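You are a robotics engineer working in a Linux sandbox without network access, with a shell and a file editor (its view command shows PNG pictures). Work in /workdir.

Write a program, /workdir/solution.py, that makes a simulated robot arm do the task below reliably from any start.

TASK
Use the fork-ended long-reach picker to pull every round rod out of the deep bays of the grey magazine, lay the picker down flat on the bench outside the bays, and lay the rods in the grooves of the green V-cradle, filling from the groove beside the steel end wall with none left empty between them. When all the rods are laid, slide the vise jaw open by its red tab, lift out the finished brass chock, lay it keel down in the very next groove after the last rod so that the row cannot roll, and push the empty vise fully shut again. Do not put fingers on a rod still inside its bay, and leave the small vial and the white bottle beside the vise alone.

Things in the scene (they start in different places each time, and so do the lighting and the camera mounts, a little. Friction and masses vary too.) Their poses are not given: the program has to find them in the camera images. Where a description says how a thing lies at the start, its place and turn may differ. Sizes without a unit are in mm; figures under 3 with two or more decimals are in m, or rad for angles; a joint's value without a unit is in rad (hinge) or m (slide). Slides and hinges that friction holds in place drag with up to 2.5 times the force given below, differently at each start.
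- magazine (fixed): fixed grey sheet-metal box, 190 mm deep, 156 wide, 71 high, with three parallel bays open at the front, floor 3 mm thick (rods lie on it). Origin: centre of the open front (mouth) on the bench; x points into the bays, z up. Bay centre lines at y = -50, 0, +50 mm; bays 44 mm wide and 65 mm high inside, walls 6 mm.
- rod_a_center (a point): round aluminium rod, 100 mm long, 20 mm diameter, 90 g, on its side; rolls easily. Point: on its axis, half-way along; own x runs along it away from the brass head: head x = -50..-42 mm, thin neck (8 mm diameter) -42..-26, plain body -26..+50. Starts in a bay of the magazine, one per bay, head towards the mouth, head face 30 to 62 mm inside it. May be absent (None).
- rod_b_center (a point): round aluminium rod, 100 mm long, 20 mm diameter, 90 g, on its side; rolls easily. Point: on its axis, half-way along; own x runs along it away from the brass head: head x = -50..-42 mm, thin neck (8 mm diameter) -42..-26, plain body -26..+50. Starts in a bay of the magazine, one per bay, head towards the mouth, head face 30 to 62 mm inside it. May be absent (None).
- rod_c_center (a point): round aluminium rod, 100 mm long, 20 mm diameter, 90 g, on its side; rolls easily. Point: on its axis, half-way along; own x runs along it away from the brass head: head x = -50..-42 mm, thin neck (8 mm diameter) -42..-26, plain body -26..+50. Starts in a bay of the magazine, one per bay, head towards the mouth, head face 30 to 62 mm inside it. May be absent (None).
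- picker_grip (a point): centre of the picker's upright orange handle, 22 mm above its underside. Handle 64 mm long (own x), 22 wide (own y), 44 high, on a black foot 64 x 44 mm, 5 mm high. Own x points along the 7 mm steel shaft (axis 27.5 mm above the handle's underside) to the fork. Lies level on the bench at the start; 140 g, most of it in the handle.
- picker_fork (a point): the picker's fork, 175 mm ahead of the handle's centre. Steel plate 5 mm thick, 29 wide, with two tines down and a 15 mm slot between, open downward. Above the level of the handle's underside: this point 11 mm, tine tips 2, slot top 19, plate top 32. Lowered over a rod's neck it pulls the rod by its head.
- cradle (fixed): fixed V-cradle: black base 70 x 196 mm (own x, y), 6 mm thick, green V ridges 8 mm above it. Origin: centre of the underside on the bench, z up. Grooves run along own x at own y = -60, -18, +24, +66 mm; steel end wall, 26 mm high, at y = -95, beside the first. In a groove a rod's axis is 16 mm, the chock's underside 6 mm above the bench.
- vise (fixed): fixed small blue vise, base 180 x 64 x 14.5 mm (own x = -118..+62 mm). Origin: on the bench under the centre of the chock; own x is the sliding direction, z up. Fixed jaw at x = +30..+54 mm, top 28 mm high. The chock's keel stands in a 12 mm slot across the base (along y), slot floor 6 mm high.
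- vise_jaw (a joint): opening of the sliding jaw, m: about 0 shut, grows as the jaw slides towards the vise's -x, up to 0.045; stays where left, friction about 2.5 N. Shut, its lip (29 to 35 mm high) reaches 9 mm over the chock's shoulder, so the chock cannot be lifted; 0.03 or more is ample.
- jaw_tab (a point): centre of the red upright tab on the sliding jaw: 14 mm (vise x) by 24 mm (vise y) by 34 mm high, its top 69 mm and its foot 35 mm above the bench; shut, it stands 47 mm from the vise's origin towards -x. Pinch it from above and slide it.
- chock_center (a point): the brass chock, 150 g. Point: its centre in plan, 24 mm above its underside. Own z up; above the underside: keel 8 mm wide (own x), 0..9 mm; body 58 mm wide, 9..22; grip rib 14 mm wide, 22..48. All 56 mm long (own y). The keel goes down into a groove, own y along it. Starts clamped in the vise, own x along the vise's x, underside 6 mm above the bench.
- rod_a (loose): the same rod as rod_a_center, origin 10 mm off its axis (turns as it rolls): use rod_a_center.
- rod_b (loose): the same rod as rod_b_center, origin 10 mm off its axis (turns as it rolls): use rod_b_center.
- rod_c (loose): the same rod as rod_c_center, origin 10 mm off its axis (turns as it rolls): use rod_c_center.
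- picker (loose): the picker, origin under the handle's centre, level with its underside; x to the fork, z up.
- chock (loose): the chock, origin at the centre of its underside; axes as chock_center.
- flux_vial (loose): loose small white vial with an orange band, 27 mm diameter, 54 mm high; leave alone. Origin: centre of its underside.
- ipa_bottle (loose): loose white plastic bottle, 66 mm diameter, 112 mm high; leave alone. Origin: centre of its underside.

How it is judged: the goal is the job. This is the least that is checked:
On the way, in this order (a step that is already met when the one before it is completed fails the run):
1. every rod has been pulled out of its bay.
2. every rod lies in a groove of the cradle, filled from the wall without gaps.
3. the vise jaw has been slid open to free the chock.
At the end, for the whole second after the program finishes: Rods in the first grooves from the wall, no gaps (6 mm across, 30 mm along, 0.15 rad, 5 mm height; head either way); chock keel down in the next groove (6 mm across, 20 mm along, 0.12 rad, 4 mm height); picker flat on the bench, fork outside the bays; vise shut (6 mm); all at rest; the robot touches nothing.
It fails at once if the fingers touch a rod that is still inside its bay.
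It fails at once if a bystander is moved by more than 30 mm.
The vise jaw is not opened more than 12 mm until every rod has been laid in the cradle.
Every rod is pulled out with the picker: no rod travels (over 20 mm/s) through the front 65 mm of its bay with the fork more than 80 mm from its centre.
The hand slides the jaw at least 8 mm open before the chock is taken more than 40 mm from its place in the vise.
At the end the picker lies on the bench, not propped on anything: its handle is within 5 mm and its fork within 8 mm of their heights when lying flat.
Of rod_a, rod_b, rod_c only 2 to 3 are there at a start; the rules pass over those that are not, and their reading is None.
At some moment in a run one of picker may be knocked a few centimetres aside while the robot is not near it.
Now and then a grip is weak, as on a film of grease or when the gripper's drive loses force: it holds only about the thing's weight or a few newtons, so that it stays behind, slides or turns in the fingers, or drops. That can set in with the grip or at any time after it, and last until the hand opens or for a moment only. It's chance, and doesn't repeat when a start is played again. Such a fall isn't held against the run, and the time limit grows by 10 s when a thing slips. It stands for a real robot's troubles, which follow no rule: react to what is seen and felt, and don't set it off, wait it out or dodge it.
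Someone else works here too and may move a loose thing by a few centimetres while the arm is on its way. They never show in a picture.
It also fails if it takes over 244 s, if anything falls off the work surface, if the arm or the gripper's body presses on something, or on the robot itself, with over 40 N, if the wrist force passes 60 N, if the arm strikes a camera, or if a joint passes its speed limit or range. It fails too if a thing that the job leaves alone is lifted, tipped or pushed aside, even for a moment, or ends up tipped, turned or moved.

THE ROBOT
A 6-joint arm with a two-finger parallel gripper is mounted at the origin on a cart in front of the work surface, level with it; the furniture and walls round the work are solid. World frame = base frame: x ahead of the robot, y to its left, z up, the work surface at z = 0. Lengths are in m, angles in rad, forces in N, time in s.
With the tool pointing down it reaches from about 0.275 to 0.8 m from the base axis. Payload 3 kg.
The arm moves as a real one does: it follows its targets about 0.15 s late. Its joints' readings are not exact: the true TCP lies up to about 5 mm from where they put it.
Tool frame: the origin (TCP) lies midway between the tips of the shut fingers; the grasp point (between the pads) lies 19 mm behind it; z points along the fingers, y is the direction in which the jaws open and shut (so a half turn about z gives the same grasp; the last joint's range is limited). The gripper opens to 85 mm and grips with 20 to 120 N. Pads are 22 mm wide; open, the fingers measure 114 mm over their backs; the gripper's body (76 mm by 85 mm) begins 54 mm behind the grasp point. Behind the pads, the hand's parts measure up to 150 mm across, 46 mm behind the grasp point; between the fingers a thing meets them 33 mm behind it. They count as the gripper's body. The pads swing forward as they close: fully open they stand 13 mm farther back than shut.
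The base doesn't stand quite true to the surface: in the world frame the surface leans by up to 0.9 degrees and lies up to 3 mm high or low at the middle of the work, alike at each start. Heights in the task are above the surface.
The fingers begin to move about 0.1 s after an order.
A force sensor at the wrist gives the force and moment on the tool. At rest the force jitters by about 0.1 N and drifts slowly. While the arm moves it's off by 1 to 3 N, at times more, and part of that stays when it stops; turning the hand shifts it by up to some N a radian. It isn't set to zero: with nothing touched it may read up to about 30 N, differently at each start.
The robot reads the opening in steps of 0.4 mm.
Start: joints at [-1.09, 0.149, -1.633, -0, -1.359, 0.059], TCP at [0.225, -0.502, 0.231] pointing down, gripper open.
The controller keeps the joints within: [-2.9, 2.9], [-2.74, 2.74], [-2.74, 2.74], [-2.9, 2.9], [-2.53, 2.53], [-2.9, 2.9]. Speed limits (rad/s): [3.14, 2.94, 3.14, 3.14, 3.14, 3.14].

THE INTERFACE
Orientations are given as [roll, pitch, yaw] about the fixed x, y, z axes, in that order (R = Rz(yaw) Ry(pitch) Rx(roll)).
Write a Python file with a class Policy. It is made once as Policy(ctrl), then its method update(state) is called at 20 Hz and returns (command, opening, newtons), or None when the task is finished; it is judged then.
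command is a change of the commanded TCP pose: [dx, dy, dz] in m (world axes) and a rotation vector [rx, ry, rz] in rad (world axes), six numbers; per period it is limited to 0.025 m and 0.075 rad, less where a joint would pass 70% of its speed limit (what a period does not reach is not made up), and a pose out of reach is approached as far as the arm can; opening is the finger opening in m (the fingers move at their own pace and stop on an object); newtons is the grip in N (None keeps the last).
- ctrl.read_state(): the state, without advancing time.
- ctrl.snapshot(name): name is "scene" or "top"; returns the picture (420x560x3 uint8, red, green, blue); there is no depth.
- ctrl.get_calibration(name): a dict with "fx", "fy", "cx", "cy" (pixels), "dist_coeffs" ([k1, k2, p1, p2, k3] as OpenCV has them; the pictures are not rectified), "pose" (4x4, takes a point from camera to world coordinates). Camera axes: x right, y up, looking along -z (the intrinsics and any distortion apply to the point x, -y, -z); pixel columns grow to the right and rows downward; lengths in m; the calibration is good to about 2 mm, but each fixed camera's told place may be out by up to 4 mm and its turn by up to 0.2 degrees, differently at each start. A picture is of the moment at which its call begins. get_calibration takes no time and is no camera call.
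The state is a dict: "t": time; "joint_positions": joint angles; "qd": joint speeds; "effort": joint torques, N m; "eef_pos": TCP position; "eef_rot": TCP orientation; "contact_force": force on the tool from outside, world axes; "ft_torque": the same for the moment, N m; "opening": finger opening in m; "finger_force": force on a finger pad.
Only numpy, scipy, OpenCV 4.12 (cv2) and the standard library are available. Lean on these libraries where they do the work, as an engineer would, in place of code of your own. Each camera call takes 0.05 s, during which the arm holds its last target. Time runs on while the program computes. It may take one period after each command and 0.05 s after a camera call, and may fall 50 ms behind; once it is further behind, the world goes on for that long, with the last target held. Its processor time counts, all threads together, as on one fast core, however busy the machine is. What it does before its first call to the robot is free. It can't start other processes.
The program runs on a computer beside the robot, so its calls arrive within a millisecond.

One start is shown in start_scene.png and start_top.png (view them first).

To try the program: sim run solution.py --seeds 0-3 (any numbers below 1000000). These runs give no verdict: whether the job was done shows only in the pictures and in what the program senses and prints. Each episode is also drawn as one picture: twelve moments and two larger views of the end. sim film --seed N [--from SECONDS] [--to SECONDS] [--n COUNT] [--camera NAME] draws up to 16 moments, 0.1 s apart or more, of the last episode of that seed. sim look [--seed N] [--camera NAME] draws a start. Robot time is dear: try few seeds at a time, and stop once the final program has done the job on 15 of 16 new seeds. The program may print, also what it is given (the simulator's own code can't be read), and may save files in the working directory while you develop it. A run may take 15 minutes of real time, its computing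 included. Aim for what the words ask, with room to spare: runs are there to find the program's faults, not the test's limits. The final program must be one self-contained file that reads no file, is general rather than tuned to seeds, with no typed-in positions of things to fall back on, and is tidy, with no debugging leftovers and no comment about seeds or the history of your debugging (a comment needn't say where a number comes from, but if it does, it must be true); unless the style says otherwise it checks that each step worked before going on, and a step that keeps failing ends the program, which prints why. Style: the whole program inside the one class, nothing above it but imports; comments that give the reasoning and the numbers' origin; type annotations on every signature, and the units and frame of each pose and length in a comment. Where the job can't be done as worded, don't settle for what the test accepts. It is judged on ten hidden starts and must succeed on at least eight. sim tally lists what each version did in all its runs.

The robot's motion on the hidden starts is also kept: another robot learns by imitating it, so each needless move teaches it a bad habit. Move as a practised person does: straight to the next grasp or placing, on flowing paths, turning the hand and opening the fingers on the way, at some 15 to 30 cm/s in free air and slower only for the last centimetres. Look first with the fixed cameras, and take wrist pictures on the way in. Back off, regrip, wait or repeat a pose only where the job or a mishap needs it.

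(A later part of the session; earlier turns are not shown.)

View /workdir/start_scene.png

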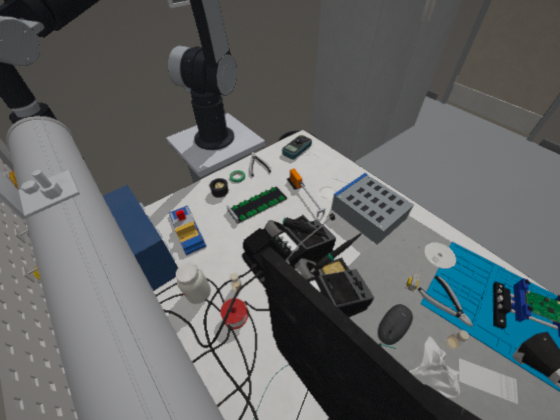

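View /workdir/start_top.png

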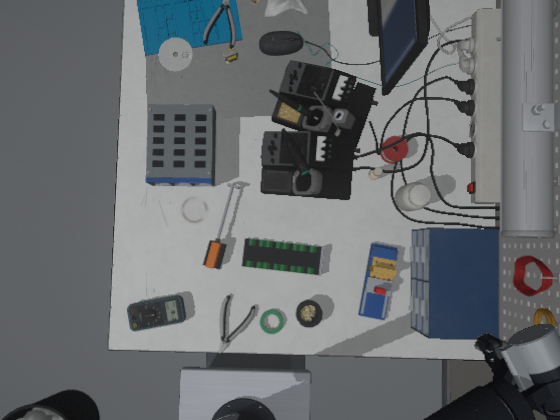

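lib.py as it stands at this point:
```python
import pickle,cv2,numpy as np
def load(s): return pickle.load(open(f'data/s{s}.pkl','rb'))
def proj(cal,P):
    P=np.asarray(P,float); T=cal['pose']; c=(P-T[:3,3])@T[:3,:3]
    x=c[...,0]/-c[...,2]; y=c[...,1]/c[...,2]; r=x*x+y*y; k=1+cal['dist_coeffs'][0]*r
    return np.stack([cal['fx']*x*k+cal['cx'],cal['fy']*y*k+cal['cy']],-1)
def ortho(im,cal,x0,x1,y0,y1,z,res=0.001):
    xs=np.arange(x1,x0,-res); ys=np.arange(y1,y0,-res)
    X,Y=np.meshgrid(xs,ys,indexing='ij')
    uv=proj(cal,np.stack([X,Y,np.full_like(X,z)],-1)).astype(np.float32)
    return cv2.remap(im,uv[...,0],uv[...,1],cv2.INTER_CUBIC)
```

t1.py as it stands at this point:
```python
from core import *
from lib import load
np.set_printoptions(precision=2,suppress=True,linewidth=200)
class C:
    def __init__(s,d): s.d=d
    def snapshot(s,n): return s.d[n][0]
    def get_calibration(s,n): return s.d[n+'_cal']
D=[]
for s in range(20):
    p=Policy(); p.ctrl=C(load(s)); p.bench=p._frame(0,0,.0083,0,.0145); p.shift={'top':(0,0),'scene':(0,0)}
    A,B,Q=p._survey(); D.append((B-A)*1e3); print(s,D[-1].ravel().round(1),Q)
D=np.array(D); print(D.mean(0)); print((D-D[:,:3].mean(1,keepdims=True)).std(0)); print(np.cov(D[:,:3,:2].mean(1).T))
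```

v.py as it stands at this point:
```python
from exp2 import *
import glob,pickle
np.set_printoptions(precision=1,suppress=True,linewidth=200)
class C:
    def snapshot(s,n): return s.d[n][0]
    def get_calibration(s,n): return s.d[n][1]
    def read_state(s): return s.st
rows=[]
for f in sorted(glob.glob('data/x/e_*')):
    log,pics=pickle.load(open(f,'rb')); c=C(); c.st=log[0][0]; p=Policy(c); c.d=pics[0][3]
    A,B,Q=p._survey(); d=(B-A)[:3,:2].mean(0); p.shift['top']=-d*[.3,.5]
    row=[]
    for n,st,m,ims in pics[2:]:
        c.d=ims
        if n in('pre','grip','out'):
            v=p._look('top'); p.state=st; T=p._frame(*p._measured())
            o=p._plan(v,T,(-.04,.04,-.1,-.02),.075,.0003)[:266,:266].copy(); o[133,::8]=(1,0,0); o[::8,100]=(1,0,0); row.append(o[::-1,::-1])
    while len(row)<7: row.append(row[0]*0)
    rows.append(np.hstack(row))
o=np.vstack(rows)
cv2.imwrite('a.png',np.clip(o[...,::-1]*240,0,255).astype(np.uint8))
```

```bash
cd /workdir; cat > solution.py <<'E'
import itertools
from collections import deque
from collections.abc import Callable, Generator, Sequence
from typing import Any

import cv2
import numpy as np
from scipy.optimize import least_squares
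from scipy.spatial.transform import Rotation


class Policy:
    """Pulls the rods out with the picker, lays them in the cradle and chocks the row.

    No camera sees into the bays, so the rods are found by touch: the fork pushes a rod
    against the back wall, which shows that it is there and where its neck is, hops over the
    head and draws it out. Everything else is found by fitting box models to the pictures.

    Frames and units, unless a comment says otherwise: lengths in m, angles in rad, forces in
    N, all in the BENCH frame, which is the world frame as the top camera sees it, tipped so
    that the bench is z = 0. A "place" is [x, y, yaw] of a thing on the bench. A "pose" is
    [x, y, z, yaw, pitch] of the TCP: at pitch 0 the fingers point down, a positive pitch
    dips the tool's x axis, and the jaws close at right angles to the yaw.

    The job is a generator that yields once per period. A step that goes wrong raises
    RuntimeError; its stage then looks again and retries, and gives up after TRIES failures.
    """

    Steps = Generator[None, None, Any]
    View = dict[str, Any]  # calibration, white-balanced "image", 4x4 "to_camera" from the bench
    Model = Sequence[Sequence[float]]

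    PERIOD = 0.05  # s
    TRIES = 4
    CRUISE = 0.2  # m/s, mean speed of a leg in free air; its peak is 1.5 times that
    UP = np.array([0.0, 0.0, 1.0])
    WORK = (0.24, 0.74, -0.38, 0.38)  # x and y limits of the searched part of the bench
    CELL = 0.002  # cell of a plan view, a little finer than the top camera's 2.5 mm pixel

    # Models: boxes (x0, x1, y0, y1, z0, z1, colour number) in mm in the thing's own frame,
    # later ones hiding earlier ones. The sizes are the task's; those of the roof's dark
    # patches, the ridges and the sliding jaw were measured in the top camera's pictures.
    MAGAZINE = [(x - 8, x + 8, y - 13.5, y + 13.5, 71, 71, 0)
                for x in range(45, 158, 28) for y in (-50, 0, 50)]
    CRADLE = ([(-35, 35, -98, 98, 0, 6, 0)]
              + [(x - 8, x + 8, y + side - 8.25, y + side + 8.25, 6, 11, 1)
                 for x in (-27, 27) for y in (66, 24, -18, -60) for side in (12.75, -12.75)]
              + [(-35, 35, -98, -92, 0, 26, 2)])
    VISE = [(-118, 62, -32, 32, 0, 14.5, 0), (30, 54, -32, 32, 14.5, 28, 0),
            (-29, 29, -28, 28, 15, 28, 1), (-56, -20, -30, 30, 14.5, 35, 2),
            (-7, 7, -28, 28, 28, 54, 1), (-54, -40, -12, 12, 35, 69, 3)]
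    PICKER = [(-32, 32, -22, 22, 0, 5, 0), (-32, 32, -11, 11, 5, 44, 1)]
    CHOCK = [(-29, 29, -28, 28, 9, 22, 0), (-7, 7, -28, 28, 22, 48, 0)]

    # Left to right (magazine y): the base joint then turns the same way from one bay to the
    # next as it does going in, so its friction does not drag the fork sideways at the mouth.
    BAYS = (0.05, 0.0, -0.05)
    GROOVES = (-0.060, -0.018, 0.024, 0.066)  # cradle y
    TAB = -0.047  # vise x of the red tab when shut
    STROKE = 0.034  # the jaw's travel: 30 mm is ample, its stop is at 45

    def __init__(self, ctrl: Any) -> None:
        cv2.setNumThreads(1)
        self.ctrl = ctrl
        self.state = ctrl.read_state()
        # The base's lean is alike at each start. Bench -> world as the cameras have it (from
        # the parallax between the two), and bench -> world as the arm's readings have it (from
        # touching the bench; the turn is that of the held picker in the pictures).
        self.bench = self._frame(0, 0, 0.0025, 0, 0.005, -0.006)
        self.arm = self._frame(0, 0, 0.0083, -0.005, 0.0145)
        self.sightings = 0  # of the hand, averaged into self.arm
        self.shift = {"top": np.zeros(2), "scene": np.zeros(2)}  # each camera's xy less the top's

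        self.goal = self._pose()  # where the legs under way will end
        self.legs: list[tuple[float, float, np.ndarray]] = []  # start (s), duration (s), pose change
        self.clock = 0.0  # s along the legs
        self.sent = (np.array(self.state["eef_pos"]), Rotation.from_euler("xyz", self.state["eef_rot"]))
        self.idle_force = np.array(self.state["contact_force"])  # reading with nothing touched, world
        self.opening, self.newtons = 0.085, 40.0
        self.held: float | None = None  # width of the thing in the fingers

        self.magazine = self.cradle = self.vise = self.picker = self.parking = np.zeros(3)  # places
        self.clutter = np.zeros(0, bool)  # cells of WORK that are brass-coloured but no rod
        self.tines = np.zeros(3)  # midpoint of the tine tips from the TCP, in the pose's axes
        self.count = 0  # rods in this job
        self.loose: list[np.ndarray] = []  # places of the rods still to be laid
        self.laid: dict[int, np.ndarray] = {}  # groove number -> place of the rod in it
        self.job = self._job()

    def update(self, state: dict[str, Any]) -> tuple[np.ndarray, float, float] | None:
        """Advance the job by one period and command the pose that is due."""
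        # A period lost to a picture is made up, so that looking does not break the motion.
        self.clock += min(state["t"] - self.state["t"], 2 * self.PERIOD)
        self.state = state
        # 3 N/s follows the sensor's drift but not a contact, which rises far faster.
        self.idle_force += np.clip(state["contact_force"] - self.idle_force, -0.15, 0.15)
        try:
            next(self.job)
        except StopIteration:
            return None
        except RuntimeError as reason:
            print(f"Stopped: {reason}")
            return None
        self.legs = [leg for leg in self.legs if self.clock < leg[0] + leg[1]]
        pose = self.goal.copy()
        for start, duration, change in self.legs:
            u = (self.clock - start) / duration
            pose -= change * (1 - u * u * (3 - 2 * u))
        tool = self.arm @ self._frame(*pose, np.pi)
        step = tool[:3, 3] - self.sent[0]
        turn = (Rotation.from_matrix(tool[:3, :3]) * self.sent[1].inv()).as_rotvec()
        # Staying inside the controller's limits per period keeps self.sent true.
        share = 1 / max(1.0, np.linalg.norm(step) / 0.024, np.linalg.norm(turn) / 0.073)
        self.sent = (self.sent[0] + share * step, Rotation.from_rotvec(share * turn) * self.sent[1])
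        return share * np.r_[step, turn], self.opening, self.newtons

    # ---------------------------------------------------------------- geometry

    @staticmethod
    def _frame(x: float, y: float, z: float = 0.0, yaw: float = 0.0, pitch: float = 0.0,
               roll: float = 0.0) -> np.ndarray:
        """4x4 transform from a frame with this origin and these angles to its parent."""
        frame = np.eye(4)
        frame[:3, :3] = Rotation.from_euler("ZYX", [yaw, pitch, roll]).as_matrix()
        frame[:3, 3] = x, y, z
        return frame

    @staticmethod
    def _apply(frame: np.ndarray, points: np.ndarray) -> np.ndarray:
        """Points (..., 3) of a 4x4 frame, in its parent."""
        return points @ frame[:3, :3].T + frame[:3, 3]

    @staticmethod
    def _at(place: np.ndarray, x: float, y: float) -> np.ndarray:
        """Bench xy of the point (x, y) of a place's own frame."""
        c, s = np.cos(place[2]), np.sin(place[2])
        return place[:2] + np.array([c * x - s * y, s * x + c * y])

    @staticmethod
    def _within(place: np.ndarray, point: np.ndarray) -> np.ndarray:
        """xy of a bench point in a place's own frame."""
        c, s = np.cos(place[2]), np.sin(place[2])
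        return np.array([[c, s], [-s, c]]) @ (point[:2] - place[:2])

    @staticmethod
    def _nearest(angle: float, reference: float) -> float:
        """The angle, give or take half turns, that is closest to the reference."""
        return reference + (angle - reference + np.pi / 2) % np.pi - np.pi / 2

    def _pose(self) -> np.ndarray:
        """The measured pose."""
        tool = np.linalg.inv(self.arm) @ self._frame(*self.state["eef_pos"], *self.state["eef_rot"][::-1])
        return np.r_[tool[:3, 3], Rotation.from_matrix(tool[:3, :3]).as_euler("ZYX")[:2]]

    # ---------------------------------------------------------------- seeing

    def _look(self, camera: str) -> View:
        """Take a picture, scaled so that the bench is (1, 1, 1) under any lighting."""
        view = dict(self.ctrl.get_calibration(camera))
        view["to_camera"] = np.linalg.inv(view["pose"]) @ self.bench @ self._frame(*self.shift[camera])
        view["image"] = self.ctrl.snapshot(camera).astype(np.float32)
        sample = self._plan(view, 0.0, (0.3, 0.6, -0.2, 0.3), 0.01).reshape(-1, 3)
        view["image"] /= np.percentile(sample, 70, axis=0).astype(np.float32)
        return view

    def _pixels(self, view: View, points: np.ndarray) -> np.ndarray:
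        """Column and row of bench points (..., 3). These lenses have radial distortion only."""
        seen = self._apply(view["to_camera"], points)
        xy = seen[..., :2] / seen[..., 2:] * [-1, 1]
        k1, k2, _, _, k3 = view["dist_coeffs"]
        xy *= np.polyval([k3, k2, k1, 1], xy[..., :1] ** 2 + xy[..., 1:] ** 2)
        return xy * [view["fx"], view["fy"]] + [view["cx"], view["cy"]]

    def _sample(self, view: View, points: np.ndarray) -> np.ndarray:
        """Colours at a grid (rows, columns, 3) of bench points."""
        return cv2.remap(view["image"], self._pixels(view, points).astype(np.float32), None, cv2.INTER_LINEAR)

    def _plan(self, view: View, z: float, area: Sequence[float] = WORK, cell: float = CELL,
              frame: np.ndarray = np.eye(4)) -> np.ndarray:
        """Plan view of the plane at height z in a frame: rows run along x, columns along y."""
        x, y = np.meshgrid(np.arange(*area[:2], cell), np.arange(*area[2:], cell), indexing="ij")
        return self._sample(view, self._apply(frame, np.dstack([x, y, np.full_like(x, z)])))

    def _blobs(self, mask: np.ndarray, area: Sequence[float] = WORK,
               bridge: float = CELL) -> list[tuple[np.ndarray, float, float]]:
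        """Patches of a plan mask, joined over gaps below `bridge`, largest first.

        Each is (place with the yaw along its length, area in m^2, length).
        """
        size = round(bridge / self.CELL)
        count, labels = cv2.connectedComponents(cv2.dilate(np.uint8(mask), np.ones((size, size))))
        cells = np.argwhere(mask)
        labels = labels[mask]
        found = []
        for label in range(1, count):
            points = cells[labels == label] * self.CELL + area[::2]
            if len(points) >= 8:
                spread, axes = np.linalg.eigh(np.cov(points.T))
                found.append((np.r_[points.mean(0), np.arctan2(axes[1, 1], axes[0, 1])],
                              len(points) * self.CELL ** 2, np.sqrt(12 * spread[1])))
        return sorted(found, key=lambda blob: -blob[1])

    @staticmethod
    def _tint(plan: np.ndarray, colour: str) -> np.ndarray:
        """Mask of a colour. Dividing by the brightness keeps it through the arm's shadow."""
        r, g, b = np.moveaxis(plan, -1, 0)
        excess = {"blue": b - r, "green": g - np.maximum(r, b), "red": r - 1.6 * g,
                  "orange": np.minimum(r - b, 2.5 * (r - g)), "brass": np.minimum(r, g) - b}[colour]
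        return excess > 0.13 * (r + g + b) / 1.5 + 0.04

    def _fit(self, view: View, model: Model, place: np.ndarray, grey: float = 0.3,
             stance: np.ndarray = np.eye(4)) -> tuple[np.ndarray, float]:
        """Refine a place by drawing the model over the picture; also the variance explained.

        The colour of each face is solved for, so lighting drops out. Brightness counts only
        by the factor `grey`, since shadows cling to the outlines. `stance` (4x4) raises or
        tips the model above its place.
        """
        def placed(change: np.ndarray) -> np.ndarray:
            x, y, yaw = place + change * unit
            return self._frame(x, y, 0, yaw) @ stance

        def cover(change: np.ndarray) -> np.ndarray:
            """Each paint's share of each pixel, drawn four times as fine and blurred like the lens."""
            canvas = np.zeros(slots.shape, np.uint8)
            quads = (self._pixels(view, self._apply(placed(change), faces)) - corner) * 4 + 1.5
            for quad, paint in zip(np.int32(quads * 16), paints):
                cv2.fillConvexPoly(canvas, quad, paint, shift=4)
            shares = np.bincount((slots + canvas).ravel(), minlength=width * height * kinds)
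            return cv2.GaussianBlur(np.float32(shares / 16).reshape(height, width, kinds), (5, 5), 0.8)

        def misfit(change: np.ndarray) -> np.ndarray:
            shares = cover(change)[near]
            colours = np.linalg.solve(shares.T @ shares + 1e-3 * np.eye(kinds), shares.T @ seen)
            return (shares @ colours - seen).ravel()

        def slope(change: np.ndarray) -> np.ndarray:
            """Differences over about one drawn cell; finer ones would see only the raster."""
            return np.array([misfit(change + e) - misfit(change - e) for e in 0.7 * np.eye(3)]).T / 1.4

        unit, still = np.array([0.001, 0.001, 0.01]), np.zeros(3)
        eye = 1000 * np.linalg.inv(view["to_camera"] @ placed(still))[:3, 3]  # mm, model frame
        faces, paints = [], []
        for (*box, colour), axis, side in itertools.product(model, range(3), range(2)):
            spans = np.reshape(box, (3, 2)).tolist()
            if (eye[axis] > spans[axis][side]) == side:
                spans[axis] = [spans[axis][side]]
                faces.append(np.array(list(itertools.product(*spans)))[[0, 1, 3, 2]] / 1000)
                paints.append(1 + 3 * colour + axis)
        faces, kinds = np.array(faces), max(paints) + 1
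        outline = self._pixels(view, self._apply(placed(still), faces)).reshape(-1, 2)
        corner = outline.min(0).astype(int) - 5
        width, height = (outline.max(0).astype(int) + 7 - corner).tolist()
        slots = (np.arange(width * height).reshape(height, width) * kinds).repeat(4, 0).repeat(4, 1)
        near = cv2.dilate(np.uint8(cover(still)[..., 0] < 0.5), np.ones((5, 5))) > 0
        patch = cv2.getRectSubPix(view["image"], (width, height), corner + (np.array([width, height]) - 1) / 2)
        seen = cv2.GaussianBlur(patch, (3, 3), 0.5)[near]
        seen -= (1 - grey) * seen.mean(1, keepdims=True)
        best = least_squares(misfit, still, slope, loss="soft_l1", f_scale=0.05, x_scale=5,
                             ftol=3e-3, max_nfev=8)
        return place + best.x * unit, 1 - np.var(best.fun) / np.var(seen - seen.mean(0))

    def _locate(self, view: View, name: str, model: Model, guesses: Sequence[np.ndarray],
                grey: float = 0.3) -> np.ndarray:
        """Place of a thing, from the guess that fits best. Right fits explain 0.8 or more."""
        if guesses:
            place, _ = max((self._fit(view, model, guess, grey) for guess in guesses), key=lambda fit: fit[1])
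            place, quality = self._fit(view, model, place, grey)
            if quality > 0.7:
                return place
        raise RuntimeError(f"the {name} is not to be seen")

    def _survey(self) -> None:
        """Find everything before the arm moves in, and bring the two cameras into line."""
        top, scene = self._look("top"), self._look("scene")

        # The mouth carries a blue strip, 12 x 156 mm, and faces the robot.
        strips = [place for place, area, length in self._blobs(self._tint(self._plan(top, 0.071), "blue"))
                  if abs(length - 0.156) < 0.02 and area < 0.003]
        strips = [np.r_[place[:2], self._nearest(place[2] + np.pi / 2, 0)] for place in strips]
        self.magazine = self._locate(top, "magazine", self.MAGAZINE,
                                     [np.r_[self._at(strip, -0.006, 0), strip[2]] for strip in strips], 1.0)

        # The vise's x axis runs from the red tab to the chock.
        tabs = [place for place, area, _ in self._blobs(self._tint(self._plan(top, 0.06), "red"))
                if 2e-4 < area < 8e-4]
        brass = self._tint(self._plan(top, 0.035), "brass")
        chocks = [place for place, area, _ in self._blobs(brass, bridge=0.008) if area > 0.0018]
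        pairs = [(tab[:2], chock[:2] - tab[:2]) for tab in tabs for chock in chocks]
        self.vise = self._locate(top, "vise", self.VISE,
                                 [np.r_[tab - self.TAB * way / np.linalg.norm(way), np.arctan2(way[1], way[0])]
                                  for tab, way in pairs if np.linalg.norm(way) < 0.07], 0.2)

        # The ridges look alike from both ends, and the steel wall is as pale as the bench from
        # above; it is taken to be at the end nearer the vise. The ridges centre on y = +3 mm.
        rows = [place for place, _, length in self._blobs(self._tint(self._plan(top, 0.01), "green"), bridge=0.044)
                if abs(length - 0.17) < 0.03]
        rows = [np.r_[row[:2], self._nearest(row[2], np.arctan2(*(row - self.vise)[1::-1])) - np.pi / 2]
                for row in rows]
        self.cradle = self._locate(top, "cradle", self.CRADLE, [np.r_[self._at(row, 0, -0.003), row[2]] for row in rows])

        self.picker = self._find_picker(top, self.magazine[2])
        offsets = []
        for model, place, grey in ((self.MAGAZINE, self.magazine, 1.0), (self.CRADLE, self.cradle, 0.3),
                                   (self.VISE, self.vise, 0.2), (self.PICKER, self.picker, 0.3)):
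            rough, _ = self._fit(scene, model, place, grey)
            offsets.append((self._fit(scene, model, rough, grey)[0] - place)[:2])
        self.shift["scene"] = np.median(offsets, axis=0)

        plan = self._plan(top, 0.012)
        away = ~self._region(self.picker, -0.06, 0.21, 0.055)  # from the picker and its shadow
        self.clutter = cv2.dilate(np.uint8(self._tint(plan, "brass") & away), np.ones((7, 7))) > 0
        taken = cv2.morphologyEx(np.uint8((plan.min(2) < 0.78) & away), cv2.MORPH_OPEN, np.ones((3, 3))) > 0
        self.parking = self._choose_parking(taken | self._region(self.cradle, -0.05, 0.05, 0.1)
                                            | self._region(self.magazine, -0.125, 0.19, 0.08))

    def _region(self, place: np.ndarray, back: float, front: float, half_width: float) -> np.ndarray:
        """Mask over WORK of a rectangle in a place's own frame."""
        corners = [self._at(place, x, y * half_width) for x, y in ((back, -1), (back, 1), (front, 1), (front, -1))]
        mask = np.zeros([len(np.arange(*span, self.CELL)) for span in (self.WORK[:2], self.WORK[2:])], np.uint8)
        return cv2.fillConvexPoly(mask, np.int32((np.array(corners) - self.WORK[::2])[:, ::-1] / self.CELL), 1) > 0

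    def _choose_parking(self, taken: np.ndarray) -> np.ndarray:
        """A place for the picker with room all round, near where the last pull ends."""
        room = cv2.distanceTransform(np.pad(np.uint8(~taken[1:-1, 1:-1]), 1), cv2.DIST_L2, 5) * self.CELL
        start = self._at(self.magazine, -0.28, self.BAYS[-1])
        steps = np.arange(-0.15, 0.15, 0.01)
        x, y, turn = (grid.ravel() for grid in np.meshgrid(steps, steps, np.arange(-0.6, 1.7, 0.1)))
        places = np.c_[start[0] + x, start[1] + y, self.magazine[2] + turn]
        # Points along the picker's axis and its half width there: foot, shaft, fork.
        along = np.array([-0.025, 0.0, 0.025, 0.06, 0.09, 0.12, 0.15, 0.175])
        half = np.array([0.024, 0.024, 0.024, 0.004, 0.004, 0.004, 0.004, 0.015])
        cells = [np.clip((places[:, [axis]] + along * wave(places[:, [2]]) - self.WORK[2 * axis]) / self.CELL,
                         0, room.shape[axis] - 1).astype(int) for axis, wave in enumerate((np.cos, np.sin))]
        clear = (room[cells[0], cells[1]] - half).min(1)
        # 50 mm of room outlasts a knock; short of that, room counts for more than the way there.
        return places[np.argmax(np.minimum(clear, 0.05) - 0.01 * np.abs(turn) - 0.04 * np.hypot(x, y))]

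    def _find_picker(self, view: View, yaw: float) -> np.ndarray:
        """Place of the picker, whose fork is known to point within a quarter turn of `yaw`."""
        guesses = []
        for place, area, _ in self._blobs(self._tint(self._plan(view, 0.03), "orange")):
            if 0.001 < area < 0.008 and np.linalg.norm(place[:2] - self.vise[:2]) > 0.1 and place[0] < 0.68:
                # An oblique view smears the outline along the line of sight and hides its axis.
                oblique = view["pose"][2, 2] < 0.9
                guesses.append(np.r_[place[:2], yaw if oblique else self._nearest(place[2], yaw)])
        return self._locate(view, "picker", self.PICKER, guesses[:2])

    def _sight_hand(self) -> None:
        """Correct the arm's frame by where the top camera sees the hand, shut on the picker.

        Camera and joint errors add up to more than the fork's 7.5 mm of play in a bay. The
        black knuckle on the hand's right stands out against the bench: in the pictures it is
        26 mm wide and ends 62.6 mm from the tool's axis, 75 mm above the TCP.
        """
        cell, reach = 0.0005, 0.012
        area = (-0.020 - reach, 0.020 + reach, -0.0696 - reach, -0.0526 + reach)
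        hand = self._frame(*self._pose())
        grey = self._plan(self._look("top"), 0.075, area, cell, hand).mean(2)
        grey = np.minimum(grey, np.percentile(grey, 10) + 0.3)  # shadow and bench then look alike
        pattern = np.ones((80, 34), np.float32)
        pattern[14:66, 14:] = 0
        match = cv2.matchTemplate(grey, cv2.GaussianBlur(pattern, (0, 0), 3), cv2.TM_CCOEFF_NORMED)
        if match.max() > 0.75:  # less when the black cradle lies behind the knuckle
            error = np.array(np.unravel_index(match.argmax(), match.shape)) * cell - reach
            self.sightings += 1
            change = hand[:2, :2] @ error / self.sightings
            self.arm = self.arm @ self._frame(*-change)
            self.goal[:2] += change

    def _find_heads(self, view: View, z: float, area: Sequence[float] = WORK) -> list[np.ndarray]:
        """Places of the brass heads, 8 x 20 mm, taken to be at height z; yaw across the rod."""
        brass = self._tint(self._plan(view, z, area), "brass")
        if area is self.WORK:
            brass &= ~self.clutter
        return [place for place, size, length in self._blobs(brass, area) if 5e-5 < size < 7e-4 and length < 0.04]

    def _find_rods(self, view: View) -> list[np.ndarray]:
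        """Places of the rods' centres in a top view, the yaw pointing away from the head.

        A body is as pale as the bench, but its two edges show: averaged along the right
        direction they stay sharp, along any other they blur.
        """
        rods = []
        along, across = np.meshgrid(np.arange(0.024, 0.090, 0.004), np.arange(-0.014, 0.0141, 0.002))
        for head in self._find_heads(view, 0.012):
            if np.linalg.norm(head[:2] - self._pose()[:2]) < 0.06:
                continue  # a corner of the held handle
            turns = np.arange(-0.6, 0.61, 0.03)
            yaws = head[2] + np.r_[turns - np.pi / 2, turns + np.pi / 2]
            c, s = np.cos(yaws)[:, None, None], np.sin(yaws)[:, None, None]
            x, y = head[0] + c * along - s * across, head[1] + s * along + c * across
            points = np.stack([x, y, np.full_like(x, 0.012)], -1).reshape(-1, along.shape[1], 3)
            colours = self._sample(view, points).reshape(len(yaws), *along.shape, 3)
            edges = np.linalg.norm(np.median(np.diff(colours, axis=1), axis=2), axis=2)
            score = np.sqrt(edges[:, :5].sum(1) * edges[:, -5:].sum(1))
            if score.max() > 0.08:
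                head[2] = yaws[score.argmax()]
                rods.append(np.r_[self._at(head, 0.046, 0), head[2]])
        return rods

    def _head_stays(self, scene: View, rod: np.ndarray, z: float) -> bool:
        """Whether the scene camera sees a head where this rod's should be, its axis at height z."""
        x, y = self._at(rod, -0.046, 0)
        heads = self._find_heads(scene, z, (x - 0.05, x + 0.05, y - 0.05, y + 0.05))
        return any(np.hypot(head[0] - x, head[1] - y) < 0.011 for head in heads)

    def _find_chock(self, top: View, scene: View) -> tuple[np.ndarray, float]:
        """Place of a fallen chock's rib, yaw across it, and the height of its underside.

        It is square in plan, and off a groove it leans 0.35 rad on its keel and one edge, so
        the stances are tried in turn against both pictures.
        """
        found = []
        brass = self._tint(self._plan(top, 0.025), "brass")
        for place, area, _ in self._blobs(brass, bridge=0.006):
            if area < 0.002 or np.linalg.norm(place[:2] - self.picker[:2]) < 0.05:
                continue
            cells = np.argwhere(brass & self._region(place, -0.045, 0.045, 0.045))
            edge = np.radians(cv2.minAreaRect(np.float32(cells))[2])
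            inside = np.abs(self._within(self.cradle, place)) < (0.05, 0.11)
            z = 0.006 if inside.all() or np.linalg.norm(place[:2] - self.vise[:2]) < 0.02 else 0.0
            for quarter, lean in [(0, 0.0), (1, 0.0), *itertools.product(range(4), [0.35])]:
                stance = self._frame(0, 0, z + 0.004 * lean, 0, lean)
                guess = np.r_[place[:2], edge + quarter * np.pi / 2]
                guess[:2] = self._at(guess, -0.02 * lean, 0)
                fitted, quality = self._fit(top, self.CHOCK, guess, 0.6, stance)
                quality += self._fit(scene, self.CHOCK, fitted, 0.6, stance)[1]
                found.append((quality, np.r_[self._at(fitted, 0.035 * lean, 0), fitted[2]], z + 0.02 * lean))
        if not found:
            raise RuntimeError("the chock is not to be seen")
        return max(found, key=lambda fit: fit[0])[1:]

    # ---------------------------------------------------------------- moving

    def _wait(self, seconds: float) -> Steps:
        end = self.clock + seconds
        while self.clock < end - 1e-3:
            yield

    def _halt(self, way: np.ndarray) -> None:
        """Stop on a contact met along the unit vector `way`, and ease off it.

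        The command runs 0.15 s ahead of an arm that is 10 to 20 N/mm stiff, so it must be
        called back to behind the measured pose at once.
        """
        if self.legs:
            self.goal, self.legs = self._pose(), []
        self.goal[:3] += way * (way @ (self._pose() - self.goal)[:3] - 0.002)

    def _move(self, pose: Sequence[float], speed: float = CRUISE, blend: float = 0.0, limit: float = 14.0) -> Steps:
        """Add a smooth leg to a pose; return with the share `blend` of its time still to run.

        Legs that overlap add up, which rounds the corners. Raises if more than `limit`
        newtons oppose the leg or if the held thing leaves the fingers.
        """
        change = np.asarray(pose) - self.goal
        length = np.linalg.norm(change[:3])
        way = change[:3] / max(length, 1e-9)
        # Peaks of 1.2 m/s^2 and 1.35 rad/s, the latter inside the controller's 1.5.
        duration = max(length / speed, np.sqrt(6 * length / 1.2), np.abs(change[3:]).max() / 0.9, 0.2)
        self.legs.append((self.clock, duration, change))
        self.goal = np.array(pose, float)
        end = self.clock + duration * (1 - blend)
        while self.clock < end:
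            yield
            if (self.idle_force - self.state["contact_force"]) @ way > limit:
                self._halt(way)
                raise RuntimeError("the way is blocked")
            if self.held is not None and self.state["opening"] < self.held - 0.004:
                self.goal, self.legs, self.held = self._pose(), [], None
                raise RuntimeError("it slipped out of the fingers")

    def _rise(self, z: float, blend: float = 0.5) -> Steps:
        """Straight up to the TCP height z."""
        yield from self._move([*self.goal[:2], max(z, self.goal[2]), *self.goal[3:]], blend=blend, limit=25.0)

    def _feel(self, way: np.ndarray, reach: float, speed: float,
              touched: Callable[[np.ndarray, np.ndarray], bool]) -> Steps:
        """Creep up to `reach` along the unit vector `way`; return the pose at a contact, or None.

        `touched` is given the rise of the force (N) and of the moment (N m, world axes) over
        the last 0.4 s, which is free of the sensor's offset and drift.
        """
        recent: deque[np.ndarray] = deque(maxlen=8)
        steps = round(reach / (speed * self.PERIOD))
        for step in range(steps + 4):  # four more periods for the arm to catch up
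            recent.append(np.r_[self.state["contact_force"], self.state["ft_torque"]])
            if step < steps:
                self.goal[:3] += way * reach / steps
            yield
            rise = np.r_[self.state["contact_force"], self.state["ft_torque"]] - np.median(recent, axis=0)
            if step > 1 and touched(rise[:3], rise[3:]):
                self._halt(way)
                return self._pose()
        return None

    def _grip(self, width: float, newtons: float) -> Steps:
        """Shut the fingers at the end of a leg and check that they hold something this wide."""
        yield from self._wait(0.1)  # with the fingers' own delay, the arm's lag is over
        self.opening, self.newtons = 0.0, newtons
        yield from self._wait(0.2)
        end, last = self.clock + 1.0, np.inf
        while self.clock < end and abs(last - self.state["opening"]) > 0.0002:
            last = self.state["opening"]
            yield
        if abs(self.state["opening"] - width) > 0.004:
            raise RuntimeError(f"the fingers shut to {1000 * self.state['opening']:.0f} mm, not {1000 * width:.0f}")
        self.held = width

    def _release(self, opening: float) -> Steps:
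        """Open the fingers; by the time a lift begun on return takes effect they are clear."""
        self.opening, self.held = opening, None
        yield from self._wait(0.2)

    def _let_go(self) -> Steps:
        """After a mishap: put down whatever is held, where it is, and free the fingers."""
        if self.held is not None:
            yield from self._feel(-self.UP, self.goal[2] - 0.002, 0.02, lambda force, _: force[2] > 5)
            yield from self._wait(0.15)
        yield from self._release(max(self.state["opening"] + 0.008, 0.028))
        yield from self._wait(0.2)

    def _stand_back(self) -> Steps:
        """Draw the arm back to the near edge of its reach, out of both cameras' way."""
        yield from self._rise(0.11)
        yield from self._move([0.29, 0.0, 0.13, 0.0, 0.0])
        yield from self._wait(0.4)

    def _retry(self, name: str, attempt: Callable[[bool], Steps]) -> Steps:
        """Run a stage until it works; it is told whether it follows a mishap."""
        for failures in range(self.TRIES):
            try:
                return (yield from attempt(failures > 0))
            except RuntimeError as reason:
                print(f"{self.state['t']:.1f} s, {name}: {reason}")
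        self.goal, self.legs = self._pose(), []
        yield from self._let_go()
        raise RuntimeError(f"{name} failed {self.TRIES} times")

    # ---------------------------------------------------------------- the picker

    def _fork(self, x: float, y: float, z: float, pitch: float = 0.05) -> np.ndarray:
        """The pose that puts the tine tips at (x, y, z) of the magazine's frame.

        The usual pitch lifts the handle's foot clear of the bench and still keeps the shaft
        under the roof when the fork hops.
        """
        tips = self._frame(*self._at(self.magazine, x, y), z, self.magazine[2], pitch)
        return np.r_[self._apply(tips, -self.tines), self.magazine[2], pitch]

    def _tips(self, pose: np.ndarray) -> np.ndarray:
        """The tine tips in the magazine's frame, with the hand at a pose."""
        tips = self._apply(self._frame(*pose), self.tines)
        return np.r_[self._within(self.magazine, tips), tips[2]]

    def _take_picker(self) -> Steps:
        """Grip the handle, looking once more from just above it in case it has been moved."""
        self.opening = 0.056
        yield from self._move([*self.picker[:2], 0.085, self.picker[2], 0], blend=0.08)
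        seen = self._find_picker(self._look("scene"), self.picker[2])
        # The scene camera is good to about 3 mm and 0.05 rad; the top one is better.
        if np.linalg.norm(seen[:2] - self.picker[:2]) > 0.006 or abs(seen[2] - self.picker[2]) > 0.15:
            self.picker = seen
            yield from self._move([*seen[:2], 0.065, seen[2], 0], blend=0.3)
        yield from self._move([*self.picker[:2], 0.010, self.picker[2], 0], 0.09)  # 5 mm above the foot
        yield from self._grip(0.022, 60.0)
        self._sight_hand()
        # The jaws centre and turn the handle but do not shift it along its length.
        hand = self._pose()
        ahead = self._within(hand[[0, 1, 3]], self.picker)[0]
        self.tines = self._frame(0, 0, 0, 0, -hand[4])[:3, :3] @ [0.175 + ahead, 0, 0.002 - hand[2]]
        yield from self._back_out()

    def _back_out(self) -> Steps:
        """Lift the picker and draw it back until the fork can swing in front of the mouth."""
        depth, _, z = self._tips(self.goal)
        hand = self.goal[[0, 1, 3]]
        lift = max((0.008 if depth > -0.005 else 0.025) - z, 0.0)
        yield from self._move([*self._at(hand, min(-0.03 - depth, 0.0), 0), self.goal[2] + lift, *self.goal[3:]],
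                              0.12, 0.0 if depth > -0.005 else 0.4)

    def _fork_down(self, lowest: float) -> Steps:
        """Lower the tine tips to the height `lowest`; return their height at a contact, or None."""
        across = self._frame(0, 0, 0, self.magazine[2])[:3, 1]
        # 0.25 N m is 1.4 N at the fork, and twice the moment's swing as the arm slows.
        contact = yield from self._feel(-self.UP, self._tips(self.goal)[2] - lowest, 0.03,
                                        lambda _, moment: moment @ across < -0.25)
        return None if contact is None else self._tips(contact)[2]

    def _probe_bay(self, bay: float) -> Steps:
        """Push the bay's rod to the back wall; return the fork's depth there, None if empty.

        The head face is then 84 mm in (190 less the wall and the rod), deeper than any rod
        starts. The tips run 5 mm above the floor, so the tines meet the head's face.
        """
        inward, across = self._frame(0, 0, 0, self.magazine[2])[:3, :2].T
        yield from self._move(self._fork(-0.025, bay, max(self._tips(self.goal)[2], 0.008)), blend=0.3)
        yield from self._move(self._fork(-0.012, bay, 0.008), blend=0.0)
        if self.sightings < 2:
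            yield from self._wait(0.1)
            self._sight_hand()
        yield from self._move(self._fork(0.006, bay, 0.008), 0.04, 0.4, 6.0)  # gently past the mouth
        yield from self._move(self._fork(0.074, bay, 0.008), 0.09, 0.1, 6.0)
        # The sensor sits 0.16 m above the fork, so its moment feels 1.2 N far above its noise.
        contact = yield from self._feel(inward, 0.021, 0.02, lambda _, moment: moment @ across > 0.2)
        if contact is not None:
            return self._tips(contact)[0]
        # A picker that gives way in the fingers would feel nothing either: prove it on the floor.
        floor = yield from self._fork_down(-0.001)
        if floor is None or floor > 0.006:
            raise RuntimeError("the picker has shifted in the fingers")
        yield from self._move(self._fork(0.088, bay, 0.012), blend=0.6)
        yield from self._move(self._fork(-0.025, bay, 0.012), 0.15, 0.1)
        return None

    def _draw_rod(self, neck: float, lane: float) -> Steps:
        """Drop the fork over a neck at (neck, lane) of the magazine's frame and draw the rod out."""
        yield from self._move(self._fork(neck, lane, 0.029), blend=0.15)  # 6 mm over the head
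        # A rod that lies off centre takes a tine on its neck; the head still stands 6 mm higher.
        stop = yield from self._fork_down(0.006)
        z = 0.006 if stop is None else stop + 0.001
        if z > 0.020:
            raise RuntimeError("the fork came down on the rod, not in its neck")
        # The head drops 3 mm as the rod's centre crosses the floor's edge, so the fork follows.
        # The handle rises on the way, to pass over low things behind it.
        for x, drop, pitch in ((-0.015, 0.0, 0.05), (-0.05, 0.003, 0.09)):
            if x < neck:
                yield from self._move(self._fork(x, lane, z - drop, pitch), 0.11, 0.4)
        yield from self._move(self._fork(-0.112, lane, z - 0.003, 0.17), 0.09)  # tail 24 mm clear
        yield from self._wait(0.15)  # the rod comes to rest in the slot, or it would roll on
        yield from self._move(self._fork(-0.109, lane, 0.032, 0.14), blend=0.15)

    def _lower_picker(self) -> Steps:
        """Carry the picker over the rods to its parking place and down on to the bench."""
        hand = np.r_[self._at(self.parking, 0.175 - self.tines[0], 0), 0.002 - self.tines[2], self.parking[2], 0]
        yield from self._rise(self.goal[2] + 0.04 - self._tips(self.goal)[2], 0.7)
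        yield from self._move(hand + [0, 0, 0.04, 0, 0], blend=0.15)
        yield from self._move(hand + [0, 0, 0.014, 0, 0], blend=0.4)
        self.picker = self.parking.copy()
        yield from self._move(hand + [0, 0, 0.0005, 0, 0], 0.03, limit=8.0)

    def _empty_bays(self) -> Steps:
        """Draw out every rod and lay the picker down."""
        felt: dict[float, bool] = {}  # bay -> whether it held a rod
        stuck: list[np.ndarray] = []  # necks of rods left part way out, magazine xy

        def attempt(again: bool) -> Policy.Steps:
            if again:
                yield from self._drop_picker()
                yield from self._stand_back()
                top = self._look("top")
                self.picker = self._find_picker(top, self.picker[2])
                take_stock(top, False)
            yield from self._take_picker()
            while stuck:
                neck, lane = stuck.pop()
                yield from self._move(self._fork(self._tips(self.goal)[0], self._tips(self.goal)[1], 0.032), blend=0.2)
                yield from self._move(self._fork(min(neck, -0.025), lane, 0.032), blend=0.1)
                yield from self._draw_rod(neck, lane)
            for bay in self.BAYS:
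                if bay in felt:
                    continue
                depth = yield from self._probe_bay(bay)
                felt[bay] = depth is not None
                if depth is not None:
                    yield from self._move(self._fork(depth - 0.003, bay, 0.029), blend=0.15)
                    # The neck's middle is 16 mm behind the head's face, the plate's 2.5 before it.
                    yield from self._draw_rod(depth + 0.018, bay)
            yield from self._lower_picker()
            yield from self._wait(0.1)
            yield from self._release(0.045)
            take_stock(self._look("top"), True)
            if stuck or len(felt) < len(self.BAYS):
                raise RuntimeError("not every rod has come out")

        def take_stock(top: Policy.View, trusted: bool) -> None:
            """Match the rods in sight to the bays; a bay that is in doubt is struck from `felt`."""
            stuck.clear()
            heads = [self._within(self.magazine, head) for head in self._find_heads(top, 0.012)]
            stuck.extend(head + [0.012, 0] for head in heads if -0.098 < head[0] < 0.01 and abs(head[1]) < 0.07)
            self.loose = [rod for rod in self._find_rods(top)
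                          if self._within(self.magazine, self._at(rod, -0.046, 0))[0] <= -0.098]
            lanes = [self._within(self.magazine, rod)[1] for rod in self.loose] + [lane for _, lane in stuck]
            self.count = len(lanes)
            if not trusted or self.count < max(2, sum(felt.values())):
                felt.clear()
                for lane in lanes:
                    felt[min((bay for bay in self.BAYS if bay not in felt), default=0.0,
                             key=lambda bay: abs(bay - lane))] = True

        yield from self._retry("emptying the bays", attempt)

    def _drop_picker(self) -> Steps:
        """After a mishap: get the picker out of the bays and out of the hand, to be gripped afresh."""
        if self.held is not None:
            try:
                yield from self._back_out()
                yield from self._lower_picker()
            except RuntimeError as reason:
                print(f"{self.state['t']:.1f} s, putting the picker down: {reason}")
        if self.goal[2] < 0.08:
            self.picker = self.goal[[0, 1, 3]]
        yield from self._let_go()

    # ---------------------------------------------------------------- the rods

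    def _groove(self, number: int) -> np.ndarray:
        """Place of the middle of a groove, counted from the wall."""
        return np.r_[self._at(self.cradle, 0, self.GROOVES[number]), self.cradle[2]]

    def _sort_rods(self, rods: list[np.ndarray]) -> None:
        """Tell the rods that lie well in one of the grooves to be filled from the others."""
        self.loose, self.laid = [], {}
        for rod in rods:
            for number in range(self.count):
                along, across = np.abs(self._within(self._groove(number), rod))
                askew = abs(self._nearest(rod[2], self.cradle[2]) - self.cradle[2])
                if along < 0.02 and across < 0.005 and askew < 0.1:
                    self.laid[number] = rod
                    break
            else:
                self.loose.append(rod)

    def _gap(self, rod: np.ndarray) -> float:
        """Free width beside a rod, where the pads go, up to its nearest loose neighbour."""
        gaps = [0.03]
        for other in self.loose:
            if other is not rod:
                axis = np.array([self._within(rod, self._at(other, x, 0)) for x in np.arange(-0.05, 0.051, 0.01)])
                gaps += list(np.abs(axis[np.abs(axis[:, 0]) < 0.016, 1]) - 0.02)
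        return min(gaps)

    def _lay_rod(self) -> Steps:
        """Carry one loose rod to the first free groove."""
        number = min(set(range(self.count)) - set(self.laid))
        groove = self._groove(number)
        # The nearest first, which also clears the cradle of strays, unless it is hemmed in.
        rod = min(self.loose, key=lambda rod: np.linalg.norm(rod[:2] - groove[:2]) + 0.1 * (self._gap(rod) < 0.012))
        gap = self._gap(rod)
        floor = 0.006 if (np.abs(self._within(self.cradle, rod)) < (0.06, 0.11)).all() else 0.0
        yaw = self._nearest(rod[2], groove[2])
        # The way between the magazine and the cradle bends round the tall things beyond the cradle.
        corner = np.array([min(rod[0], groove[0] + 0.04), (rod[1] + max(groove[1], min(rod[1], 0.06))) / 2])

        yield from self._rise(0.065, 0.4)  # over the picker's 44 mm handle
        if self.goal[1] < corner[1] - 0.08:
            yield from self._move([*corner, 0.065, (self.goal[3] + yaw) / 2, 0], blend=0.55)
        self.opening = 0.02 + np.clip(gap - 0.008, 0.006, 0.016)  # fingertips midway in the gap
        yield from self._move([*rod[:2], 0.055, yaw, 0], blend=0.15)
        if not self._head_stays(self._look("scene"), rod, floor + 0.01) and not floor:
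            raise RuntimeError("the rod is no longer where it was")
        yield from self._move([*rod[:2], floor + 0.026, yaw, 0], blend=0.3)
        if floor or gap < 0.012:  # a fingertip may land on a ridge or a neighbour
            yield from self._feel(-self.UP, 0.023, 0.02, lambda force, _: force[2] > 8)
        else:
            yield from self._move([*rod[:2], 0.003, yaw, 0], 0.05, limit=8.0)
        yield from self._grip(0.02, 30.0)
        self.loose = [other for other in self.loose if other is not rod]
        seat = self._pose()[2] - floor + 0.006  # the rod rests on the cradle's 6 mm base

        yield from self._rise(0.06, 0.4)
        if rod[1] > groove[1] + 0.08:
            yield from self._move([*corner, 0.06, (yaw + groove[2]) / 2, 0], blend=0.55)
        yield from self._move([*groove[:2], 0.05, groove[2], 0], blend=0.2)
        yield from self._move([*groove[:2], seat + 0.012, groove[2], 0], blend=0.3)
        yield from self._move([*groove[:2], seat + 0.0005, groove[2], 0], 0.028, limit=8.0)
        yield from self._wait(0.1)
        yield from self._release(0.028)  # the next rod, or the wall, is 32 mm from this groove
        self.laid[number] = groove + [0, 0, rod[2] - yaw]

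        if self.loose:  # they may have rolled; any that the arm now hides keep their last place
            seen = self._find_rods(self._look("top"))
            for index, old in enumerate(self.loose):
                self.loose[index] = next((new for new in seen if np.linalg.norm(new[:2] - old[:2]) < 0.015), old)

    def _recount(self) -> Steps:
        """After a mishap: clear the view and find all the rods anew."""
        yield from self._let_go()
        yield from self._stand_back()
        yield from self._wait(0.5)  # a dropped rod rolls on for a moment
        rods = self._find_rods(self._look("top"))
        if len(rods) < self.count:
            raise RuntimeError(f"only {len(rods)} of {self.count} rods are to be seen")
        self._sort_rods(rods)

    def _check_row(self, scene: View) -> None:
        if not all(self._head_stays(scene, rod, 0.016) for rod in self.laid.values()):
            raise RuntimeError("a rod is not in its groove")

    def _fill_cradle(self, again: bool) -> Steps:
        """Lay the rods, and check the row from above the vise's tab before that is touched."""
        if again:
            yield from self._recount()
        while len(self.laid) < self.count:
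            yield from self._lay_rod()
        yield from self._over_tab(self.TAB - 0.001)
        if not again:  # a recount is the better witness: the scene camera's view may be blocked
            self._check_row(self._look("scene"))

    # ---------------------------------------------------------------- the vise and the chock

    def _in_vise(self, x: float, z: float) -> np.ndarray:
        """The pose at (x, 0, z) of the vise's frame, jaws along its x, the narrow way for the hand."""
        return np.r_[self._at(self.vise, x, 0), z, self._nearest(self.vise[2] + np.pi / 2, -np.pi / 2), 0]

    def _over_tab(self, x: float) -> Steps:
        """To just above the 69 mm tab at vise x, the fingers ready to go down on both sides of it."""
        yield from self._rise(0.085, 0.5)
        self.opening = 0.030
        yield from self._move(self._in_vise(x, 0.085), blend=0.1)

    def _find_tab(self) -> float:
        """Vise x of the red tab, by the scene camera, with the hand above it or away."""
        x, y = self.vise[:2]
        area = (x - 0.14, x + 0.14, y - 0.14, y + 0.14)
        for place, size, _ in self._blobs(self._tint(self._plan(self._look("scene"), 0.055, area), "red"), area):
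            along, across = self._within(self.vise, place)
            if size > 3e-4 and abs(across) < 0.02:
                return along
        raise RuntimeError("the vise's tab is not to be seen")

    def _open_vise(self, again: bool) -> Steps:
        """Pinch the tab front and back, so that the pull does not rest on friction, and slide it."""
        tab = self.TAB - 0.001  # an error then nudges the jaw open rather than against its stop
        if again:
            yield from self._release(0.030)
            yield from self._rise(0.1, 0.0)
            tab = self._find_tab()
            yield from self._over_tab(tab)
        yield from self._move(self._in_vise(tab, 0.045), 0.08, limit=8.0)
        yield from self._grip(0.014, 30.0)
        yield from self._move(self._in_vise(self.TAB - self.STROKE, 0.045), 0.05, limit=25.0)
        yield from self._wait(0.1)
        if abs(self.state["opening"] - 0.014) > 0.004:
            raise RuntimeError("the jaw has not followed the fingers")
        yield from self._release(0.030)

    def _chock_lies_well(self, view: View) -> bool:
        """Whether the chock is seen level in the groove after the last rod."""
        groove = self._groove(self.count)
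        place, quality = self._fit(view, self.CHOCK, groove + [0, 0, np.pi / 2], 0.3, self._frame(0, 0, 0.006))
        along, across = np.abs(self._within(groove, place))
        return quality > 0.7 and along < 0.012 and across < 0.005 and abs(place[2] - np.pi / 2 - groove[2]) < 0.1

    def _lay_chock(self, again: bool) -> Steps:
        """Carry the chock by its rib to the groove after the last rod."""
        place, floor, opening = self.vise, 0.006, 0.034
        if again:
            yield from self._recount()
            top = self._look("top")
            if self._chock_lies_well(top):
                while len(self.laid) < self.count:
                    yield from self._lay_rod()
                return
            place, floor = self._find_chock(top, self._look("scene"))
            opening = 0.034 if np.linalg.norm(place[:2] - self.vise[:2]) < 0.01 else 0.05
        groove = self._groove(self.count)
        yaw = self._nearest(place[2] + np.pi / 2, -np.pi / 4)
        yield from self._rise(0.082, 0.35)  # over the tab
        yield from self._move([*place[:2], 0.082, yaw, 0], blend=0.3)
        self.opening = opening
        if again:
            yield from self._move([*place[:2], floor + 0.05, yaw, 0], blend=0.2)
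            yield from self._feel(-self.UP, 0.023, 0.02, lambda force, _: force[2] > 6)
        else:
            yield from self._move([*place[:2], floor + 0.027, yaw, 0], 0.08, limit=8.0)  # 5 mm over the body
        yield from self._grip(0.014, 35.0)
        seat = self._pose()[2] - floor + 0.006

        # 40 mm up clears the wall and the rods even if the rib has crept in the fingers.
        yield from self._rise(seat + 0.04, 0.25)
        yield from self._move([*groove[:2], seat + 0.04, groove[2], 0], blend=0.12)
        yield from self._move([*groove[:2], seat + 0.018, groove[2], 0], blend=0.3)
        yield from self._move([*groove[:2], seat + 0.003, groove[2], 0], 0.03, 0.1, 8.0)
        yield from self._feel(-self.UP, 0.012, 0.01, lambda force, _: force[2] > 2.5)
        yield from self._release(0.030)
        yield from self._over_tab(self.TAB - self.STROKE)
        scene = self._look("scene")
        if not self._chock_lies_well(scene):
            raise RuntimeError("the chock is not in its groove")
        if len(self.laid) < self.count:
            raise RuntimeError("a rod is not in its groove")
        if not again:
            self._check_row(scene)

    def _shut_vise(self, again: bool) -> Steps:
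        """Push the tab home with the inside of the rear finger, and lift the hand clear."""
        tab = self.TAB - self.STROKE
        if again:
            yield from self._rise(0.1, 0.0)
            tab = self._find_tab()
        if again or np.linalg.norm(self.goal - self._in_vise(tab, 0.085)) > 0.001:
            yield from self._over_tab(tab)
        yield from self._move(self._in_vise(tab, 0.045), 0.08, 0.15, 8.0)
        home = self.TAB + 0.008  # the hand leads by half the fingers' play: (30 - 14) / 2 mm
        yield from self._move(self._in_vise(home - 0.006, 0.045), 0.06, 0.1, 25.0)
        way = self._frame(0, 0, 0, self.vise[2])[:3, 0]
        # The slide drags with up to 6.3 N, so only more than that is its stop.
        stop = yield from self._feel(way, 0.014, 0.015,
                                     lambda *_: (self.idle_force - self.state["contact_force"]) @ way > 9)
        yield from self._move(self._in_vise(self.TAB + 0.002, 0.047), blend=0.4)
        yield from self._rise(0.11, 0.0)
        yield from self._wait(0.2)
        if stop is None or self._find_tab() < self.TAB - 0.005:
            raise RuntimeError("the jaw is not shut")

    def _job(self) -> Steps:
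        self._survey()
        yield from self._empty_bays()
        yield from self._retry("laying the rods", self._fill_cradle)
        yield from self._retry("opening the vise", self._open_vise)
        yield from self._retry("laying the chock", self._lay_chock)
        yield from self._retry("shutting the vise", self._shut_vise)
        print(f"Done: {self.count} rods and the chock are in the cradle, and the vise is shut.")
E
cat > t1.py <<'E'
from solution import *
from lib import load
import time,glob,pickle
np.set_printoptions(precision=3,suppress=True,linewidth=200)
class C:
    def snapshot(s,n): return s.d[n][0]
    def get_calibration(s,n): return s.d[n][1]
    def read_state(s): return s.st
for s in range(20):
    d=load(s); c=C(); c.st=d['state']; c.d={n:(d[n][0],d[n+'_cal']) for n in('top','scene')}
    p=Policy(c); t=time.process_time()
    try: p._survey(); t=time.process_time()-t; e=p._find_picker(p._look('scene'),p.picker[2])-p.picker
    except RuntimeError as e: print(s,e); continue
    print(s,p.magazine,p.cradle,p.vise,p.picker,p.parking,p.shift['scene']*1e3,e*1e3,round(t,2))
for f in sorted(glob.glob('data/x/e_*')):
    log,pics=pickle.load(open(f,'rb')); c=C(); c.st=log[0][0]; p=Policy(c); c.d=pics[0][3]; p._survey(); arm=p.arm.copy(); print(f)
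    for n,st,m,ims in pics[2:]:
        c.d=ims; p.state=st
        if n in('grip','pre','out'):
            p.arm=arm.copy(); p.sightings=0; g=p.goal.copy(); p._sight_hand(); print('  ',n,(p.goal-g)[:2]*1e3,end='')
        if n=='hover': t=time.process_time(); print('  hover',p._find_picker(p._look('scene'),p.picker[2])-p.picker,time.process_time()-t)
        if n in('lay','end','vise'):
            t=time.process_time(); r=p._find_rods(p._look('top')); t=time.process_time()-t; sc=p._look('scene'); print('\n  ',n,round(t,3),*r,[p._head_stays(sc,q,.01) for q in r],end='')
    print()
E
OMP_NUM_THREADS=1 python3 t1.py
```

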